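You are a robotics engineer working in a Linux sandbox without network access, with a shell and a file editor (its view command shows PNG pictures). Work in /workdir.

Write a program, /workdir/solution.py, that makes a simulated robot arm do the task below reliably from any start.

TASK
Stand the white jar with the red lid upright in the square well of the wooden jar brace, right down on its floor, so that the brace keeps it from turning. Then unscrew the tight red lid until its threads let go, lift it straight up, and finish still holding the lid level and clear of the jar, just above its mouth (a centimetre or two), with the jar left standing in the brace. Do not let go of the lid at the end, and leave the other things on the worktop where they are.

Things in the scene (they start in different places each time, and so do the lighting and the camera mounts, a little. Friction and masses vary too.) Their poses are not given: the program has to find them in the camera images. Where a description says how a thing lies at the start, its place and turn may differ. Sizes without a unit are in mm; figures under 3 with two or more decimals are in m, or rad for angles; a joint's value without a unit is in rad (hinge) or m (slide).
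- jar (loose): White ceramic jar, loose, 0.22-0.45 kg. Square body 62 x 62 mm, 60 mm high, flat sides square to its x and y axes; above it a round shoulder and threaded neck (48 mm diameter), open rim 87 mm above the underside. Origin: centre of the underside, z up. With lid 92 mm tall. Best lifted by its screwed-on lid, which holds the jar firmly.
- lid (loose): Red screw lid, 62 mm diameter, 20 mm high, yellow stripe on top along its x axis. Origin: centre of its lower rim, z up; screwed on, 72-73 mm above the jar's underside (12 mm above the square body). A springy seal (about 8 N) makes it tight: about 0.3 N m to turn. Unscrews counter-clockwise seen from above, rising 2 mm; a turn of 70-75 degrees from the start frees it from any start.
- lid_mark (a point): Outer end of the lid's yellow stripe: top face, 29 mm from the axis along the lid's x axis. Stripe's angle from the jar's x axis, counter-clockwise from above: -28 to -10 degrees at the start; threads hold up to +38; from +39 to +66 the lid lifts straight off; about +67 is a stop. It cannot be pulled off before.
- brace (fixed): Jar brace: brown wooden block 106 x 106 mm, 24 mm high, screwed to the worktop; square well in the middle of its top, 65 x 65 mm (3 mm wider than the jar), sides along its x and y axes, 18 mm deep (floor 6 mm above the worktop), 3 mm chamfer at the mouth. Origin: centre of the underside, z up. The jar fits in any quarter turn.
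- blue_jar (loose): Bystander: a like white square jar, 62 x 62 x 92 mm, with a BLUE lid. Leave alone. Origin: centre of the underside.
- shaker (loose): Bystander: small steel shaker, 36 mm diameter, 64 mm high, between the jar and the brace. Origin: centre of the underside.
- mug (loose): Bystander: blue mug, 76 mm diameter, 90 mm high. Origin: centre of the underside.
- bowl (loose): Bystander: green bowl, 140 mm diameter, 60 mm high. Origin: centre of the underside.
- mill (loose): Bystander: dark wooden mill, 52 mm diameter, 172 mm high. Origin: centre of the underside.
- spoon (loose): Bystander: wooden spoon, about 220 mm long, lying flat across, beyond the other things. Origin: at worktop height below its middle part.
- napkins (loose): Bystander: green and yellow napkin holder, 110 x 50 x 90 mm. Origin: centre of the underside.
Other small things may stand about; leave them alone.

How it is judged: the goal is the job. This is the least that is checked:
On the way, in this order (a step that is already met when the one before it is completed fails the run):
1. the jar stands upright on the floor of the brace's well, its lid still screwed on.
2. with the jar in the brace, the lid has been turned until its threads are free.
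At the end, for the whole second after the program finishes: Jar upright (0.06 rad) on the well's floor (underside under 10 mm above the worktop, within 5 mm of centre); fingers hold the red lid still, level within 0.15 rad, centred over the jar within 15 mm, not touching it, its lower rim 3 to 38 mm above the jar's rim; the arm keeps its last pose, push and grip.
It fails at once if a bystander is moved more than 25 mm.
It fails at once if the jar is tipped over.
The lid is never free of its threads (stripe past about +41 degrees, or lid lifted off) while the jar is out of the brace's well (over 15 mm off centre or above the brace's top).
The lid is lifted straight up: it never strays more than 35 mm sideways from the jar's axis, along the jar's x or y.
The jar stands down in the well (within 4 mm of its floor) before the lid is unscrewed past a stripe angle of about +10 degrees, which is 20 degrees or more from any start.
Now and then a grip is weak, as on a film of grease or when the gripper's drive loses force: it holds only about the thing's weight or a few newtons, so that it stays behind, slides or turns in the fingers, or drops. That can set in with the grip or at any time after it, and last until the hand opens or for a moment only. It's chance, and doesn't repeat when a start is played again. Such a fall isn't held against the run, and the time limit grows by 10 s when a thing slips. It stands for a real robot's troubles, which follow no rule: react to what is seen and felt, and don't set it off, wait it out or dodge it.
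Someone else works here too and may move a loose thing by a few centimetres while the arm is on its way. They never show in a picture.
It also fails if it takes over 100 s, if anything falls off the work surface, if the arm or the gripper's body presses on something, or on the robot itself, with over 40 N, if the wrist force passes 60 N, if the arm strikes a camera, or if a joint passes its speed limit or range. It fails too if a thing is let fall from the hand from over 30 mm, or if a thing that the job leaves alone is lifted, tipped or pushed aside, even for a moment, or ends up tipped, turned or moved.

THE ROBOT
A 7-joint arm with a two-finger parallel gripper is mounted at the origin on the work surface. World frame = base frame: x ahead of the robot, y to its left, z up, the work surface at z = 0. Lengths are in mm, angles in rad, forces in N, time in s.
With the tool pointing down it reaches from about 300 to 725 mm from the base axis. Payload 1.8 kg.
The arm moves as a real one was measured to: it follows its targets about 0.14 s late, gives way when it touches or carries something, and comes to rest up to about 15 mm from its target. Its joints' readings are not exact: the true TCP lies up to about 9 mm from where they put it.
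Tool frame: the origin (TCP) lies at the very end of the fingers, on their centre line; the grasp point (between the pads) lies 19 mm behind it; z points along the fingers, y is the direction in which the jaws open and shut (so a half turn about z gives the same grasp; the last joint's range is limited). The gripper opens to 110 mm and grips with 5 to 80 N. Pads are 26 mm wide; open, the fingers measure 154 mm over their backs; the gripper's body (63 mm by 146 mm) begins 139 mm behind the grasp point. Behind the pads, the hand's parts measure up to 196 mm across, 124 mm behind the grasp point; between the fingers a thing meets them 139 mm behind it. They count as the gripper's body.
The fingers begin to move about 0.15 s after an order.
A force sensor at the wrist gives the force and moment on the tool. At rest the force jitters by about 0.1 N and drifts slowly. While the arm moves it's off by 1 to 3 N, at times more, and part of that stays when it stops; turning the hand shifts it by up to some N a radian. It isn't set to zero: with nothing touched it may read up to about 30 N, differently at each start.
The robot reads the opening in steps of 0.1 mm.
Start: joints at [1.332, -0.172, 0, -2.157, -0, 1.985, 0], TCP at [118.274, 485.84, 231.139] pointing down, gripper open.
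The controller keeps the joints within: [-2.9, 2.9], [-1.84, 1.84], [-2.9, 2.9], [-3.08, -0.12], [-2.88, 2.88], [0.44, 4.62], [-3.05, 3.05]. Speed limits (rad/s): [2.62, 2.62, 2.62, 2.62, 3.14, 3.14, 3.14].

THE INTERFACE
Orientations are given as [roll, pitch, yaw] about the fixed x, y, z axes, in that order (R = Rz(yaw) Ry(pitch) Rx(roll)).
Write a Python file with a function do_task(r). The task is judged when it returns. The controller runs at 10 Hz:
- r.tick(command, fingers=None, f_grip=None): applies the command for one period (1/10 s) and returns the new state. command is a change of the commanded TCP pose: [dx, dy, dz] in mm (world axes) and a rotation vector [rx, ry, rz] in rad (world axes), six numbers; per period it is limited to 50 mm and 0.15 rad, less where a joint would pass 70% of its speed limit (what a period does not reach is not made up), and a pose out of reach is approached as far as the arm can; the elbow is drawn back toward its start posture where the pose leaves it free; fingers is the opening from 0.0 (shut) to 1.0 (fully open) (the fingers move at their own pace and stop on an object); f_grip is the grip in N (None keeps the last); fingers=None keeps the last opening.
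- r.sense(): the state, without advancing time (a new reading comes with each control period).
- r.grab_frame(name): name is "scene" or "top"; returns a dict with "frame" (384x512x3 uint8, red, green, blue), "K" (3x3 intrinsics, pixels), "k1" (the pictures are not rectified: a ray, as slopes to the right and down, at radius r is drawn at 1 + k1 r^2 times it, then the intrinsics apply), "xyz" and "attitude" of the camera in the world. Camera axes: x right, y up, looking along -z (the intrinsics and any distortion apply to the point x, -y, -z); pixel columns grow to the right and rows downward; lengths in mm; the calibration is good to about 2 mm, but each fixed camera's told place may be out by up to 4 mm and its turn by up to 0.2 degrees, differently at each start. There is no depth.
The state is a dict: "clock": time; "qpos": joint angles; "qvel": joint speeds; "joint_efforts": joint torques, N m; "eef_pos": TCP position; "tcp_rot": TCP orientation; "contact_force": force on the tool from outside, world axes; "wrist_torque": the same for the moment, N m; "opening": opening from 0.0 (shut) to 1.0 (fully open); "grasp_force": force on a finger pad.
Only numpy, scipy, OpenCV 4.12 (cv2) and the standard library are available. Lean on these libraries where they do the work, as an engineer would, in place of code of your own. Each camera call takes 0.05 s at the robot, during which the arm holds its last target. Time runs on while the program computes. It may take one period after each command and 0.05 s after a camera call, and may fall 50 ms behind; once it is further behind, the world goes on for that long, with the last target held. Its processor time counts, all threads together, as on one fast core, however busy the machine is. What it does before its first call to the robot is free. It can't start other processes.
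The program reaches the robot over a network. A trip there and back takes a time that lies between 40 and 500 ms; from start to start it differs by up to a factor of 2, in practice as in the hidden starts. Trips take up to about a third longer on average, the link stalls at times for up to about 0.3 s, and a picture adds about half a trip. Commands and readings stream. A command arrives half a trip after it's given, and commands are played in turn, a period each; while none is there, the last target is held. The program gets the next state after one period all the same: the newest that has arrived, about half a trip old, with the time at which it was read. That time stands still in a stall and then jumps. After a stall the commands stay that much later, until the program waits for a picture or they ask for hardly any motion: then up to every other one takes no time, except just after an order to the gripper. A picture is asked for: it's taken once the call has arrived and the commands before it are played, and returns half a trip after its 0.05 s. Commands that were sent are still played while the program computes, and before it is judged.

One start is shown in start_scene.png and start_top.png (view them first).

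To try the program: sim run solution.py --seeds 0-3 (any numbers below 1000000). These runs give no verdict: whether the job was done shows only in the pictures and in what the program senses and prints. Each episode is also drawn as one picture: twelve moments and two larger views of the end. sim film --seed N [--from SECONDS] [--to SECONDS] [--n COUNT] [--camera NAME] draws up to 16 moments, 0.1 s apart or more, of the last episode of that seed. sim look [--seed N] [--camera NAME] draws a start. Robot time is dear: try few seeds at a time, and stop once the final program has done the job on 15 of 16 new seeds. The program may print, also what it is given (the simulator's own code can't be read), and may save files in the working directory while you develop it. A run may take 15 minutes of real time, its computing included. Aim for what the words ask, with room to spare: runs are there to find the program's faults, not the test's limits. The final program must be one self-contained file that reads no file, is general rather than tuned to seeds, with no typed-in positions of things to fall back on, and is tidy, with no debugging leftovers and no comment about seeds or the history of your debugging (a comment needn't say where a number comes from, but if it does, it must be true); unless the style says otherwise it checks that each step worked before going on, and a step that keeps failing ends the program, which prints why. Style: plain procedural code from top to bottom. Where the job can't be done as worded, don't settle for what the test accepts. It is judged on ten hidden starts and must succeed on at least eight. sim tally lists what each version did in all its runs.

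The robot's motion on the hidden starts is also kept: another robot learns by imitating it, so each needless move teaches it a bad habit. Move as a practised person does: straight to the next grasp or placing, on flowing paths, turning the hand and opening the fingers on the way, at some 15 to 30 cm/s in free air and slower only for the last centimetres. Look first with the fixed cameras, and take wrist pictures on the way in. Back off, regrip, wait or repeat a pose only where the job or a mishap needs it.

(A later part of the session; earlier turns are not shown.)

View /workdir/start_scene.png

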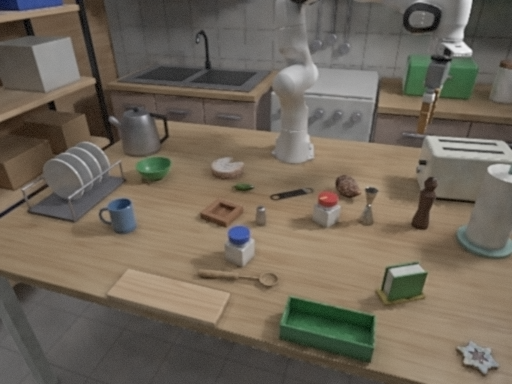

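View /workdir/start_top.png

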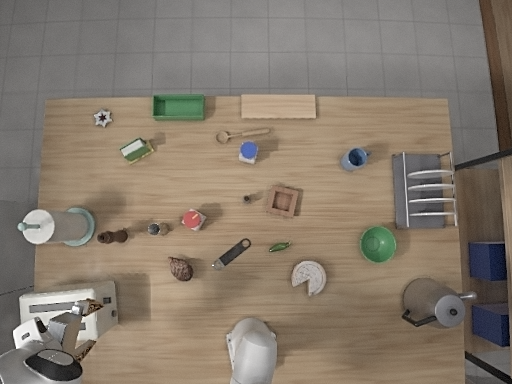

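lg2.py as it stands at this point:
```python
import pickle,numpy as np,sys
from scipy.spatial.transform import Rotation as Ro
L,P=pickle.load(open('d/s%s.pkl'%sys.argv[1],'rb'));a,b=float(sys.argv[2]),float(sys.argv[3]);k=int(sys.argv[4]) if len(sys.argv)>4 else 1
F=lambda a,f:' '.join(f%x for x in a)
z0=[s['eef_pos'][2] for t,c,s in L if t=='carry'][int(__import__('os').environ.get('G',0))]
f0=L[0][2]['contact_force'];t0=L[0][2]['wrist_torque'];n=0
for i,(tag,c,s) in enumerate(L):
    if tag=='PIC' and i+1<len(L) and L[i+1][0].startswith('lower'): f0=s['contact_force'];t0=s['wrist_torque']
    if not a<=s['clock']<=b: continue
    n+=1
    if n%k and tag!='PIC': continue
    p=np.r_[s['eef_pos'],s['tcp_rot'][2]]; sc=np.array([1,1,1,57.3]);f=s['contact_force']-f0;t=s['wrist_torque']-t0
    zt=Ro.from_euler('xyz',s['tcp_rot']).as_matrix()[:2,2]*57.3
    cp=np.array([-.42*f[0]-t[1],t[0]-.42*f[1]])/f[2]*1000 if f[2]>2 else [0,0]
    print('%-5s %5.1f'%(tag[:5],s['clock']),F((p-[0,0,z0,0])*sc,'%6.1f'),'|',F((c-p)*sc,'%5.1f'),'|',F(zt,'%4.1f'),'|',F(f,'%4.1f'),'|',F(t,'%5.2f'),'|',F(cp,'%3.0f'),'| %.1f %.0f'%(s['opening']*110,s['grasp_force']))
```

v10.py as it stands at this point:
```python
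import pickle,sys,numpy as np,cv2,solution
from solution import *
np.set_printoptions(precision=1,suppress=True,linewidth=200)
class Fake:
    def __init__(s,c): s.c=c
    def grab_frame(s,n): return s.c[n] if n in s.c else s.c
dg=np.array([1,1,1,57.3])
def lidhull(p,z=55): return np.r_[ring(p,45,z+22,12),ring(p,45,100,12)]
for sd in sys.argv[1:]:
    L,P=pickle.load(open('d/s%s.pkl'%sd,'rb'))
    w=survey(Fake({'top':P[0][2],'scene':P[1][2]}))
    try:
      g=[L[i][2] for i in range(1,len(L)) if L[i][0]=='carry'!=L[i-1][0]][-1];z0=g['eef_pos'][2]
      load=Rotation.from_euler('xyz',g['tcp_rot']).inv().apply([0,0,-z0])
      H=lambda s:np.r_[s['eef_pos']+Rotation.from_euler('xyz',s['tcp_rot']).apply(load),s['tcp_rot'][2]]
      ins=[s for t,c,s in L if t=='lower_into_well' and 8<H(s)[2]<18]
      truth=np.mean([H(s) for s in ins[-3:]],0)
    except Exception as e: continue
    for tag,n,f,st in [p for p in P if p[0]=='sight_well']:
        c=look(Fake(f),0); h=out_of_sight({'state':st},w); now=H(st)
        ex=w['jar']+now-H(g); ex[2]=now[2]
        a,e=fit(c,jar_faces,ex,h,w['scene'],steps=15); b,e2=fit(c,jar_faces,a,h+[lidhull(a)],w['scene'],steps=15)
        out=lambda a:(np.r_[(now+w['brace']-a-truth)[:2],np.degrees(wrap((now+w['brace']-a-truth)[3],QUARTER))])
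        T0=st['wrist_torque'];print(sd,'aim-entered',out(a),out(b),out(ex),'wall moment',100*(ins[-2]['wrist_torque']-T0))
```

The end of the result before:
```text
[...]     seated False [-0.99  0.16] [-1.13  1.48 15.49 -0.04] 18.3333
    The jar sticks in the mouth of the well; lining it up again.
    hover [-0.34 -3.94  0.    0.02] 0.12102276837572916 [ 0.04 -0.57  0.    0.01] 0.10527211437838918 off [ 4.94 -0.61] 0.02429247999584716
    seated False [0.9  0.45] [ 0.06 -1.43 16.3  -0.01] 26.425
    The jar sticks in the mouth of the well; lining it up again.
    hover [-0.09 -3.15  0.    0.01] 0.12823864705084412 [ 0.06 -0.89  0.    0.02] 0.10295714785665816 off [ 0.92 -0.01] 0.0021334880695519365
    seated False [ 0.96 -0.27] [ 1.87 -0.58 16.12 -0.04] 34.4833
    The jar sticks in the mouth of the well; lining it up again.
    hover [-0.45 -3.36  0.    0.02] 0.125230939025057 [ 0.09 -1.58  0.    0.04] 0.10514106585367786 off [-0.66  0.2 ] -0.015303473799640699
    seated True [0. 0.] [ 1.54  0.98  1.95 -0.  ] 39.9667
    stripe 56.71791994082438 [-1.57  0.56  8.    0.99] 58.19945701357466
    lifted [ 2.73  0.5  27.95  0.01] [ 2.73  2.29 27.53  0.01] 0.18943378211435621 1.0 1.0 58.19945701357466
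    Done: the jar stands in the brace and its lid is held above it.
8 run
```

```bash
cd /workdir; for s in "5 14.5 19.6 3" "9 14.5 19.5 3" "12 15 19.7 3" "14 13.5 18.4 3" "14 29.5 34.5 3" "8 11.5 16.4 3" "0 11 16 3"; do echo $s; python3 lg2.py $s | cut -c7-; done; OMP_NUM_THREADS=1 python3 v10.py 0 5 6 8 9 12 13 14
```

```text
5 14.5 19.6 3
 14.7  531.0  340.7   28.7  -46.0 |   5.9   8.4   7.4  -1.3 | -0.9 -0.5 |  0.0  0.5  0.2 |  0.04  0.04 -0.00 |   0   0 | 58.3 70
 15.0  531.7  340.4   27.6  -46.1 |   4.7  10.1   6.0  -1.3 | -0.7 -0.7 |  0.1  0.2  0.4 |  0.04  0.05  0.01 |   0   0 | 58.3 70
 15.3  531.9  341.1   25.8  -46.2 |   3.6  10.8   5.5  -1.3 | -0.6 -0.9 | -0.7  0.2 -0.0 |  0.06  0.06 -0.00 |   0   0 | 58.3 70
 15.6  531.6  342.5   23.3  -46.3 |   3.4   9.7   4.6  -1.3 | -0.5 -0.9 | -0.1  0.1  1.6 | -0.15  0.16  0.01 |   0   0 | 58.3 70
 15.9  531.6  342.8   23.2  -46.4 |   3.4   9.3  -0.3  -1.2 | -0.5 -1.0 | -0.6 -0.5  3.7 | -0.30  0.27  0.03 |  -7 -21 | 58.3 71
 16.2  531.6  342.9   23.1  -46.4 |   2.9   8.6  -4.0  -1.1 | -0.4 -1.0 | -1.0 -0.7  4.9 | -0.40  0.44  0.04 |  -2 -19 | 58.3 71
 16.5  531.6  343.1   22.9  -46.5 |   1.9   7.7  -6.5  -1.0 | -0.4 -1.0 | -1.2 -0.8  6.7 | -0.49  0.62  0.05 | -16 -22 | 58.3 71
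 16.8  531.6  343.3   22.8  -46.6 |   0.5   6.8  -7.3  -0.9 | -0.4 -1.1 | -1.8 -1.1  7.9 | -0.56  0.75  0.07 |   3 -11 | 58.3 71
 17.1  531.6  343.5   22.7  -46.7 |  -1.5   5.5  -6.6   2.5 | -0.4 -1.1 | -1.8 -1.5  9.6 | -0.64  0.82  0.06 |  -5   0 | 58.3 71
 17.4  531.5  344.0   22.5  -45.8 |  -3.5   3.6  -4.4  -1.3 | -0.3 -1.0 | -2.1 -1.6 10.5 | -0.81  0.74 -0.13 |  15 -13 | 58.3 71
 17.7  531.7  343.8   22.4  -45.3 |  -5.9   2.4  -1.7  -5.6 | -0.3 -1.0 | -2.0 -1.3 10.5 | -0.71  0.80 -0.09 |   2 -15 | 58.3 71
 18.0  531.9  343.9   22.6  -47.9 |  -8.0   1.0   0.3  -0.6 | -0.3 -0.9 | -1.2 -0.8  9.9 | -0.52  0.61  0.10 | -12 -18 | 58.3 70
 18.3  531.8  343.9   22.7  -49.0 |  -8.6   0.3   1.4   4.7 | -0.1 -0.8 | -0.5 -0.6  8.0 | -0.40  0.29  0.13 | -12 -16 | 58.3 70
 18.6  531.7  343.9   22.7  -46.8 |  -8.4  -0.2   1.1   0.7 | -0.0 -0.8 |  0.7  0.4  7.1 | -0.10  0.23 -0.04 | -71 -38 | 58.3 70
 18.9  531.1  344.2   22.7  -45.2 |  -7.6  -0.3   0.1  -5.4 |  0.0 -0.8 |  0.2  0.2  7.1 | -0.11  0.22 -0.04 | -42 -29 | 58.3 70
 19.2  531.9  343.6   22.7  -47.6 |  -8.4   0.5  -0.8  -1.8 | -0.0 -0.6 |  0.3  0.1  7.4 | -0.16  0.19  0.04 | -45 -27 | 58.3 70
 19.5  531.9  343.8   22.6  -49.0 |  -8.4   0.3  -1.0   4.2 |  0.0 -0.7 |  0.5  0.1  7.8 | -0.24  0.17  0.12 | -49 -35 | 58.3 70
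9 14.5 19.5 3
 14.7  632.3  202.2   27.2  -45.2 |   1.8   6.5   4.3  -1.5 | -0.8 -0.6 |  0.3 -0.1  0.0 |  0.06  0.02  0.00 |   0   0 | 58.2 70
 15.1  632.0  203.5   25.0  -45.4 |   1.6   5.9   3.1  -1.3 | -0.7 -0.7 |  0.3  0.9  0.0 |  0.08  0.02  0.00 |   0   0 | 58.2 70
 15.3  631.9  204.3   23.7  -45.6 |   1.7   5.2  -0.6  -1.2 | -0.7 -0.7 | -0.0 -0.1  1.4 | -0.04  0.15 -0.02 |   0   0 | 58.2 70
 15.6  631.9  204.8   23.3  -45.6 |   1.5   4.8  -5.1  -1.2 | -0.7 -0.7 | -0.5 -0.1  4.4 | -0.12  0.41 -0.03 | -43 -21 | 58.1 70
 16.0  631.7  205.8   22.6  -45.6 |   1.2   3.8  -7.1  -1.2 | -0.6 -0.7 | -1.2  0.2  7.2 | -0.17  0.70 -0.02 | -29 -36 | 58.1 70
 16.2  631.4  206.6   22.0  -45.6 |  -0.2   3.0  -6.5  -1.1 | -0.6 -0.7 | -2.0  0.3  8.9 | -0.18  0.85 -0.04 |  -0 -33 | 58.1 70
 16.6  631.2  207.3   21.6  -45.7 |  -2.2   2.4  -4.9  -1.1 | -0.5 -0.7 | -2.1 -0.1  9.8 | -0.20  0.91 -0.04 |  -2 -16 | 58.1 70
 16.8  631.1  207.7   21.3  -45.7 |  -4.3   2.0  -2.7   1.8 | -0.5 -0.7 | -2.2  0.0  9.9 | -0.23  0.88 -0.04 |   2 -24 | 58.1 70
 17.1  630.9  208.1   21.1  -45.6 |  -6.4   1.6  -0.7   0.9 | -0.5 -0.7 | -1.9 -0.5  9.6 | -0.36  0.77 -0.04 |   2 -15 | 58.1 70
 17.4  630.3  208.3   21.1  -44.5 |  -7.5   1.0   0.4  -4.8 | -0.4 -0.7 | -0.8 -0.6  8.7 | -0.42  0.41 -0.13 | -10 -17 | 58.1 70
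 17.8  630.9  207.5   21.6  -46.1 |  -8.3   1.7   0.2  -3.1 | -0.1 -0.6 |  0.4 -0.2  7.7 | -0.20  0.12  0.03 | -39 -16 | 58.1 70
 18.1  631.1  207.6   21.6  -48.2 |  -8.2   1.6  -0.4   3.6 |  0.1 -0.7 |  0.2  0.3  7.2 | -0.19  0.09  0.15 | -26 -45 | 58.1 70
 18.3  631.0  207.7   21.5  -47.2 |  -8.1   1.5  -0.9   3.2 |  0.1 -0.7 | -0.1  0.1  7.8 | -0.17  0.15 -0.03 | -13 -26 | 58.1 70
 18.6  630.2  207.4   21.5  -44.6 |  -7.6   1.8  -0.9  -4.1 |  0.0 -0.7 | -0.5  0.3  7.8 | -0.15  0.36 -0.08 | -17 -34 | 58.1 70
 18.9  630.2  207.5   21.4  -45.3 |  -7.7   2.0  -1.1  -4.5 |  0.0 -0.7 |  0.4  1.0  7.7 | -0.18  0.12  0.03 | -36 -75 | 58.1 70
 19.2  631.2  207.4   21.6  -48.2 |  -8.4   2.4  -1.7   2.8 |  0.2 -0.7 |  0.2 -0.4  7.5 | -0.27  0.12  0.15 | -27 -13 | 58.1 70
12 15 19.7 3
 15.2  587.9  204.6   27.3  -42.3 |   1.3   3.7   0.6  -0.8 | -0.9 -0.2 |  0.2  0.1 -0.3 |  0.03  0.02 -0.00 |   0   0 | 58.2 70
 15.5  587.4  204.9   25.7  -42.3 |   1.3   4.9  -0.2  -0.9 | -0.8 -0.4 |  0.5  0.1  0.0 |  0.06  0.03 -0.00 |   0   0 | 58.2 70
 15.8  587.3  205.1   23.4  -42.2 |   1.3   4.7  -3.0  -0.9 | -0.7 -0.5 | -0.5 -0.2  2.8 | -0.16  0.35 -0.02 | -55 -24 | 58.2 70
 16.1  587.3  205.3   23.3  -42.1 |   1.2   4.5  -7.9  -0.9 | -0.6 -0.6 | -0.4 -0.3  4.0 | -0.14  0.37 -0.04 | -45  -7 | 58.2 70
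 16.4  587.7  205.8   22.7  -42.1 |   0.7   3.9 -10.4  -1.0 | -0.5 -0.7 | -0.6  0.2  6.7 | -0.12  0.57 -0.07 | -49 -32 | 58.2 70
 16.8  588.2  206.8   21.9  -42.0 |  -0.3   3.1 -10.5  -1.0 | -0.3 -0.6 | -0.9  0.5  8.1 | -0.11  0.64 -0.05 | -29 -38 | 58.2 70
 17.0  588.4  207.3   21.5  -42.1 |  -1.2   2.8  -9.6   0.6 | -0.2 -0.6 | -0.9  0.6  8.9 | -0.09  0.65 -0.05 | -32 -40 | 58.2 70
 17.3  588.5  207.6   21.3  -42.1 |  -2.0   2.7  -8.5   2.1 | -0.1 -0.6 | -0.9  0.3  8.8 | -0.13  0.62 -0.04 | -27 -28 | 58.2 70
 17.6  588.4  208.0   21.1  -41.1 |  -2.2   2.2  -7.5  -3.2 | -0.1 -0.6 | -1.1  0.1  8.9 | -0.23  0.61 -0.12 | -17 -32 | 58.2 70
 17.9  588.3  208.1   21.1  -40.8 |  -3.0   2.1  -6.5  -5.5 | -0.1 -0.6 | -0.9  0.3  9.8 | -0.20  0.63 -0.09 | -25 -35 | 58.2 70
 18.2  589.0  207.8   21.1  -43.7 |  -4.2   2.4  -4.9   1.4 |  0.0 -0.6 |  0.0  0.3  9.2 | -0.15  0.45  0.10 | -51 -31 | 58.2 70
 18.5  589.0  208.0   21.1  -44.5 |  -4.2   2.3  -3.7   4.9 |  0.0 -0.6 |  0.0 -0.2  8.9 | -0.30  0.38  0.07 | -43 -22 | 58.2 70
 18.8  588.8  208.3   21.1  -42.0 |  -4.5   2.0  -2.8  -1.3 |  0.0 -0.6 | -1.4  0.5  9.3 | -0.27  0.94 -0.15 | -38 -52 | 58.2 70
 19.1  588.8  208.5   21.1  -40.9 |  -6.1   1.9  -1.5  -5.6 |  0.0 -0.6 | -1.9 -0.2  9.0 | -0.35  1.05 -0.17 | -26 -31 | 58.2 70
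 19.4  588.9  208.1   21.2  -43.3 |  -7.9   2.3  -0.5  -0.0 |  0.0 -0.6 |  0.3 -0.1  8.9 | -0.23  0.28  0.07 | -44 -22 | 58.2 70
14 13.5 18.4 3
 13.8  643.7  159.7   40.0  -36.4 |   2.4   0.7  -7.4  -2.2 | -0.9  0.4 | -0.6 -0.3  0.1 |  0.03  0.02  0.00 |   0   0 | 58.2 70
 14.1  643.2  159.6   31.9  -37.6 |   3.0   2.0  -3.5  -0.7 | -0.9  0.3 |  0.5  0.3 -0.2 |  0.03  0.02  0.01 |   0   0 | 58.2 70
 14.3  643.1  160.3   25.0  -37.7 |   3.6   1.6  -1.7  -0.1 | -0.9  0.2 |  0.1 -0.0 -0.2 |  0.03  0.00 -0.00 |   0   0 | 58.2 70
 14.7  642.9  161.0   24.1  -37.6 |   3.7   1.0  -5.9   0.0 | -0.9  0.2 | -0.9 -0.6  2.7 | -0.11  0.31 -0.02 |  20  53 | 58.2 70
 14.9  642.7  161.4   23.7  -37.6 |   2.9   0.3  -9.9  -0.0 | -0.9  0.2 | -1.8 -0.7  5.6 | -0.24  0.59 -0.06 |  27   7 | 58.2 70
 15.2  642.6  161.6   23.3  -37.5 |   1.1  -0.5 -10.8  -0.1 | -0.8  0.1 | -2.5 -0.3  9.0 | -0.28  0.93 -0.08 |  15 -15 | 58.2 70
 15.6  642.7  162.0   22.9  -37.5 |  -1.8  -0.9  -8.4  -0.1 | -0.8  0.1 | -3.0 -0.5 11.4 | -0.31  1.15 -0.09 |   9  -8 | 58.2 70
 15.9  642.6  162.2   22.7  -37.5 |  -5.1  -1.3  -4.4   2.7 | -0.8  0.1 | -2.9 -0.4 12.1 | -0.37  1.17 -0.10 |   5 -17 | 58.2 70
 16.1  642.5  162.1   22.9  -37.4 |  -7.9  -1.5  -0.8   1.9 | -0.6  0.1 | -2.1 -0.7 10.1 | -0.45  0.75 -0.08 |  13 -17 | 58.2 70
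 16.5  642.0  162.2   22.8  -35.6 |  -8.8  -1.8   0.2  -4.6 | -0.4  0.1 | -0.4 -0.6  7.0 | -0.28  0.23 -0.06 |  -7  -6 | 58.2 70
 16.8  642.3  161.8   23.0  -36.5 |  -9.2  -1.5  -1.4  -3.5 | -0.1  0.1 |  0.4  0.3  6.1 |  0.13 -0.12  0.09 | -10   2 | 58.2 70
 17.0  642.6  162.1   22.7  -39.1 |  -9.2  -1.8  -2.9   3.7 |  0.1 -0.0 |  0.0  0.4  6.4 |  0.07 -0.09  0.17 |  14 -18 | 58.2 70
 17.3  642.3  162.3   22.5  -38.6 |  -9.0  -1.9  -4.1   3.8 |  0.1 -0.0 | -0.3  0.6  7.2 | -0.00  0.08 -0.05 |   5 -34 | 58.2 70
 17.7  641.0  162.1   22.1  -35.6 |  -7.9  -1.5  -4.2  -3.8 |  0.0 -0.0 | -0.8  0.3  7.8 |  0.01  0.27 -0.06 |   8 -15 | 58.2 70
 17.9  641.1  162.1   22.1  -35.9 |  -8.5  -1.1  -4.1  -4.7 |  0.0 -0.0 | -0.5  0.5  8.2 |  0.11  0.16  0.02 |   5 -15 | 58.2 70
 18.2  641.3  163.2   21.5  -38.8 |  -8.8  -1.8  -3.8   2.7 |  0.2 -0.0 | -0.4  0.5  7.6 |  0.13  0.06  0.12 |  15 -10 | 58.2 70
14 29.5 34.5 3
 29.8  639.9  160.4   34.7  -34.7 |   5.8   5.8  -3.4  -0.9 | -0.7 -0.4 |  0.3  0.4  0.2 |  0.01 -0.03  0.01 |   0   0 | 58.2 70
 30.0  641.2  161.0   28.1  -34.6 |   6.0   5.4   0.7  -0.9 | -0.7 -0.4 |  0.4 -0.0 -0.1 |  0.01 -0.06 -0.01 |   0   0 | 58.2 70
 30.4  641.8  161.3   24.4  -34.6 |   6.5   5.0   2.0  -0.9 | -0.7 -0.4 |  0.0 -0.6  1.5 | -0.17  0.03  0.03 |   0   0 | 58.2 70
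 30.7  641.9  161.3   24.2  -34.6 |   7.1   4.9  -1.1  -0.9 | -0.7 -0.4 |  0.1 -0.9  2.1 | -0.36  0.06  0.04 | -52  10 | 58.2 70
 31.0  642.3  161.1   23.9  -34.6 |   6.7   4.4  -5.9  -0.9 | -0.7 -0.4 |  0.0 -1.0  3.4 | -0.43  0.15  0.06 | -47  -1 | 58.2 70
 31.2  643.0  160.6   23.3  -34.7 |   5.9   3.7  -9.2  -0.8 | -0.6 -0.4 | -0.1 -1.0  5.3 | -0.49  0.30  0.07 | -52 -15 | 58.2 70
 31.6  644.0  160.0   22.5  -34.8 |   4.8   3.1 -10.3  -0.8 | -0.5 -0.4 | -0.5 -1.2  7.7 | -0.48  0.49  0.05 | -35   2 | 58.2 70
 31.9  644.5  159.8   22.2  -34.8 |   4.2   2.4  -9.9   0.9 | -0.4 -0.4 | -0.8 -0.8  8.6 | -0.41  0.62  0.03 | -33  -7 | 58.2 71
 32.2  644.6  159.6   22.1  -34.8 |   3.7   1.9  -9.1   2.4 | -0.4 -0.4 | -0.8 -0.5  8.8 | -0.31  0.65  0.03 | -35 -11 | 58.2 71
 32.5  644.7  159.7   22.1  -33.7 |   3.0   1.7  -8.3  -3.0 | -0.4 -0.4 | -1.1  1.1  8.1 |  0.07  0.67 -0.08 | -27 -46 | 58.2 71
 32.8  644.8  159.9   22.1  -33.3 |   2.0   1.8  -8.0  -5.5 | -0.4 -0.4 | -1.1  0.6  8.1 |  0.03  0.65 -0.04 | -23 -28 | 58.2 71
 33.1  645.2  159.0   22.2  -36.5 |   1.2   2.7  -7.9   1.8 | -0.3 -0.5 | -0.4  0.9  8.1 |  0.03  0.57  0.13 | -49 -42 | 58.2 71
 33.4  645.3  159.1   22.2  -37.0 |   0.9   2.9  -7.9   4.9 | -0.3 -0.4 | -0.6  0.2  8.0 | -0.03  0.56  0.13 | -39 -13 | 58.2 71
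 33.7  645.2  159.9   22.2  -34.3 |   0.4   2.2  -8.1  -1.5 | -0.3 -0.4 | -0.6  0.2  7.8 |  0.01  0.45 -0.04 | -27  -9 | 58.2 70
 34.0  645.4  160.2   22.2  -33.3 |   0.0   1.9  -8.6  -5.6 | -0.3 -0.4 | -0.3 -0.2  7.2 | -0.05  0.44 -0.06 | -43   6 | 58.2 70
 34.3  645.5  159.5   22.1  -36.1 |  -0.2   2.6  -9.2   0.3 | -0.2 -0.4 | -0.7  0.2  7.8 | -0.16  0.49  0.07 | -26 -32 | 58.2 71
8 11.5 16.4 3
 11.7  570.1 -194.9   43.3  -20.8 |  10.0  -5.7  -5.3   2.1 | -1.0 -0.1 |  0.2  0.3  0.3 |  0.01  0.01 -0.00 |   0   0 | 58.0 70
 12.0  572.0 -194.9   35.5  -20.2 |   7.3  -7.9  -1.8   1.3 | -1.0  0.0 |  0.7 -0.1  0.1 | -0.05  0.03  0.00 |   0   0 | 58.0 70
 12.3  573.5 -196.0   27.3  -19.4 |   5.6  -8.0   4.1   0.6 | -1.0  0.2 |  0.1  0.9  0.0 | -0.04  0.01  0.00 |   0   0 | 58.0 70
 12.6  573.5 -196.6   25.2  -19.5 |   5.0  -7.6   2.0   0.6 | -1.0  0.4 | -1.2  0.6  3.7 |  0.09  0.49 -0.02 |   8 -39 | 58.0 70
 13.0  573.3 -196.7   24.9  -19.6 |   4.0  -6.8  -0.9   0.7 | -0.9  0.6 | -1.9  1.0  6.9 |  0.19  0.85 -0.02 |  -7 -34 | 58.0 70
 13.2  573.2 -196.7   24.7  -19.6 |   2.0  -5.6  -1.3   0.7 | -0.9  0.7 | -2.7  1.7  8.4 |  0.25  1.06 -0.03 |  11 -53 | 58.0 70
 13.5  573.1 -196.7   24.5  -19.4 |  -1.0  -4.2   0.3   0.5 | -0.9  0.7 | -2.9  1.2  9.9 |  0.26  1.21 -0.04 |  -1 -26 | 58.0 70
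 13.9  573.1 -196.8   24.6  -19.2 |  -4.1  -2.9   2.0   3.2 | -0.9  0.7 | -2.8  1.2  9.1 |  0.18  1.13 -0.04 |   5 -37 | 58.0 70
 14.1  572.6 -196.8   24.6  -19.1 |  -6.3  -1.7   2.8   2.2 | -0.9  0.7 | -2.0  1.3  7.7 |  0.10  0.79 -0.03 |   7 -55 | 58.0 70
 14.4  571.1 -197.6   24.3  -16.9 |  -6.4  -0.3   2.3  -4.6 | -0.8  0.4 | -1.0 -0.0  6.1 | -0.19  0.54 -0.04 | -19 -28 | 58.0 70
 14.7  570.5 -197.3   24.1  -17.6 |  -6.6  -0.5   0.6  -3.7 | -0.6  0.4 | -0.3  0.9  5.9 |  0.13  0.17  0.00 | -10 -40 | 58.0 70
 15.0  571.2 -195.5   23.7  -20.5 |  -7.4  -1.5  -1.4   3.9 | -0.4  0.4 | -0.4  0.8  6.9 |  0.20  0.07  0.02 |  12 -18 | 58.0 70
 15.3  570.8 -195.0   23.3  -20.3 |  -7.2  -1.5  -2.1   4.1 | -0.3  0.4 | -0.8  1.1  7.8 | -0.18  0.34 -0.04 |   2 -82 | 58.0 70
 15.7  569.5 -196.2   23.0  -17.1 |  -6.8  -0.0  -1.5  -3.7 | -0.3  0.3 | -1.1  0.1  8.6 | -0.28  0.52 -0.04 |  -5 -39 | 58.0 70
 15.9  569.2 -196.3   22.9  -17.2 |  -7.5   0.2  -0.8  -4.7 | -0.3  0.3 | -0.7  0.3  8.7 | -0.10  0.36  0.02 |  -7 -26 | 58.0 70
 16.2  570.5 -195.3   23.3  -20.2 |  -9.1  -0.5  -0.9   2.8 | -0.0  0.2 |  0.1  0.6  8.1 |  0.16  0.01  0.09 |  -6 -11 | 58.0 70
0 11 16 3
 11.3  501.5  -61.5   37.7  -16.3 |   5.5  -0.1  -6.8   0.2 | -1.0 -0.9 | -0.6 -0.3 -0.2 | -0.01  0.01 -0.00 |   0   0 | 57.6 70
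 11.6  502.9  -62.6   30.0  -16.3 |   3.6   1.1  -4.2   0.2 | -1.0 -0.9 | -0.4 -0.2 -0.2 | -0.00 -0.01 -0.01 |   0   0 | 57.6 70
 11.9  502.3  -62.7   24.5  -16.3 |   3.5   1.7  -3.8   0.2 | -1.0 -0.9 | -1.2 -0.5  1.5 |  0.02  0.24 -0.02 |   0   0 | 57.6 70
 12.2  502.2  -62.6   24.0  -16.4 |   2.5   1.5  -8.0   0.2 | -1.0 -0.9 | -1.9 -0.2  5.1 | -0.04  0.64 -0.04 |  28   8 | 57.6 70
 12.5  501.9  -62.4   23.4  -16.4 |   0.1   1.4  -8.9   0.2 | -1.0 -0.9 | -3.4  0.5  9.6 | -0.05  1.12 -0.06 |  33 -25 | 57.6 70
 12.8  501.5  -62.3   22.4  -16.4 |  -3.4   1.4  -5.7   0.2 | -1.0 -0.9 | -3.9  0.7 11.5 |  0.01  1.26 -0.05 |  34 -23 | 57.6 70
 13.1  501.0  -62.2   22.1  -16.4 |  -7.3   1.5  -1.3   0.2 | -1.0 -0.8 | -3.4  0.6 11.5 |  0.01  1.10 -0.05 |  27 -19 | 57.6 70
 13.4  499.8  -62.2   22.5  -16.4 |  -9.2   1.7   1.0   3.6 | -0.7 -0.8 | -1.8  0.1  8.3 | -0.05  0.44 -0.03 |  37  -9 | 57.6 70
 13.7  499.2  -62.9   22.6  -14.8 |  -9.7   2.4  -0.1  -0.9 | -0.4 -0.8 |  0.4 -0.1  5.7 | -0.13 -0.16 -0.14 |   2 -17 | 57.6 70
 14.0  499.1  -63.0   22.7  -13.9 |  -9.6   2.4  -2.7  -5.7 | -0.2 -0.8 |  0.5  0.4  5.9 | -0.06 -0.32 -0.12 |  19 -35 | 57.6 70
 14.3  498.0  -61.9   21.6  -16.5 |  -8.4   1.6  -3.7  -0.7 | -0.2 -0.6 | -0.2  1.0  6.9 |  0.22 -0.15  0.03 |  31 -32 | 57.6 70
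 14.6  497.8  -60.9   21.3  -17.7 |  -8.4   1.2  -4.1   4.7 | -0.2 -0.6 | -0.7  0.4  8.1 |  0.16  0.03  0.04 |  31   2 | 57.6 70
 14.9  497.0  -61.0   20.6  -15.5 |  -8.3   1.2  -3.2   0.7 | -0.2 -0.6 | -1.6 -1.2  8.0 | -0.35  0.24 -0.05 |  56  17 | 57.6 70
 15.2  496.7  -61.8   20.5  -13.9 |  -9.3   1.5  -2.9  -5.3 | -0.2 -0.6 | -1.3 -0.5  8.5 | -0.26  0.16 -0.14 |  45  -5 | 57.6 70
 15.5  496.1  -62.5   20.6  -15.4 |  -9.5   2.1  -2.5  -2.6 | -0.2 -0.6 | -0.8  0.6  7.7 |  0.24  0.01  0.03 |  40  -4 | 57.6 70
 15.8  496.2  -60.8   20.4  -17.7 |  -9.8   0.7  -2.7   4.2 | -0.1 -0.6 |  0.2  0.7  7.2 |  0.14 -0.16  0.09 |  11 -20 | 57.6 70
0 aim-entered [4.2 3.  3. ] [3.9 1.  5.7] [2.1 3.1 3.6] wall moment [ 4.5 13.6 19.6]
0 aim-entered [ 4.2  5.4 -8.1] [ 3.6  2.8 -5.4] [2.1 3.1 3.6] wall moment [10.  10.  20.9]
5 aim-entered [-1.4 -3.2  2.1] [-1.6 -3.1  2.7] [ 1.7 -9.1  2.2] wall moment [10.6 16.2 -0.3]
5 aim-entered [-0.1 -3.1 -0.6] [-0.3 -2.9 -0.5] [ 1.7 -9.1  2.2] wall moment [6.1 7.  0.6]
6 aim-entered [ 3.2  0.3 -1.1] [ 4.7  0.3 -0.2] [ 4.1  0.1 -0.3] wall moment [ 9.4 32.4  1.8]
8 aim-entered [3.9 2.7 0.8] [4.  2.5 1.6] [ 1.9  3.4 -2.4] wall moment [-19.2 -55.8  -6.2]
8 aim-entered [3.6 2.2 0.1] [3.6 2.  0.6] [ 1.9  3.4 -2.4] wall moment [-12.8 -62.6  -5.5]
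8 aim-entered [ 4.4  2.6 -0.4] [4.4 2.2 0.1] [ 1.9  3.4 -2.4] wall moment [-10.2 -62.9  -5.3]
9 aim-entered [ 2.6 -3.2  1.2] [ 2.5 -3.3  1. ] [ 3.2 -4.9  1.4] wall moment [ 0.4 19.1 -1.6]
9 aim-entered [ 2.6 -3.1  1. ] [ 2.2 -2.5 -0.3] [ 3.2 -4.9  1.4] wall moment [-8.7 11.9 -1.1]
12 aim-entered [-1.  -1.5  1.2] [-1.  -1.4  1.6] [ 3.1 -6.6  4.4] wall moment [16.  28.1 -2.5]
12 aim-entered [ 0.3 -1.7 -0.9] [-0.  -1.6 -0.7] [ 3.1 -6.6  4.4] wall moment [ 8.6 19.9 -1.4]
13 aim-entered [-1.1  0.6 -1.2] [-1.7  0.9 -1.3] [ 3.2 -3.9 -4.7] wall moment [ 48.5 -24.4  -6.9]
14 aim-entered [-0.7 -0.  -0. ] [-0.7  0.8 -1.7] [ 0.1 -5.6  3.2] wall moment [ 3.4 22.1  0.6]
14 aim-entered [ 0.4 -1.6  1.9] [ 0.3 -1.1  1.1] [ 0.1 -5.6  3.2] wall moment [-2.5 16.9 -0.1]
14 aim-entered [ 0.1 -2.2  2.5] [ 0.1 -1.5  0.9] [ 0.1 -5.6  3.2] wall moment [-3.  16.   0.3]
14 aim-entered [ 0.5 -2.2  1.8] [ 0.3 -0.4 -1.1] [ 0.1 -5.6  3.2] wall moment [-3.6 15.5  0.3]
```

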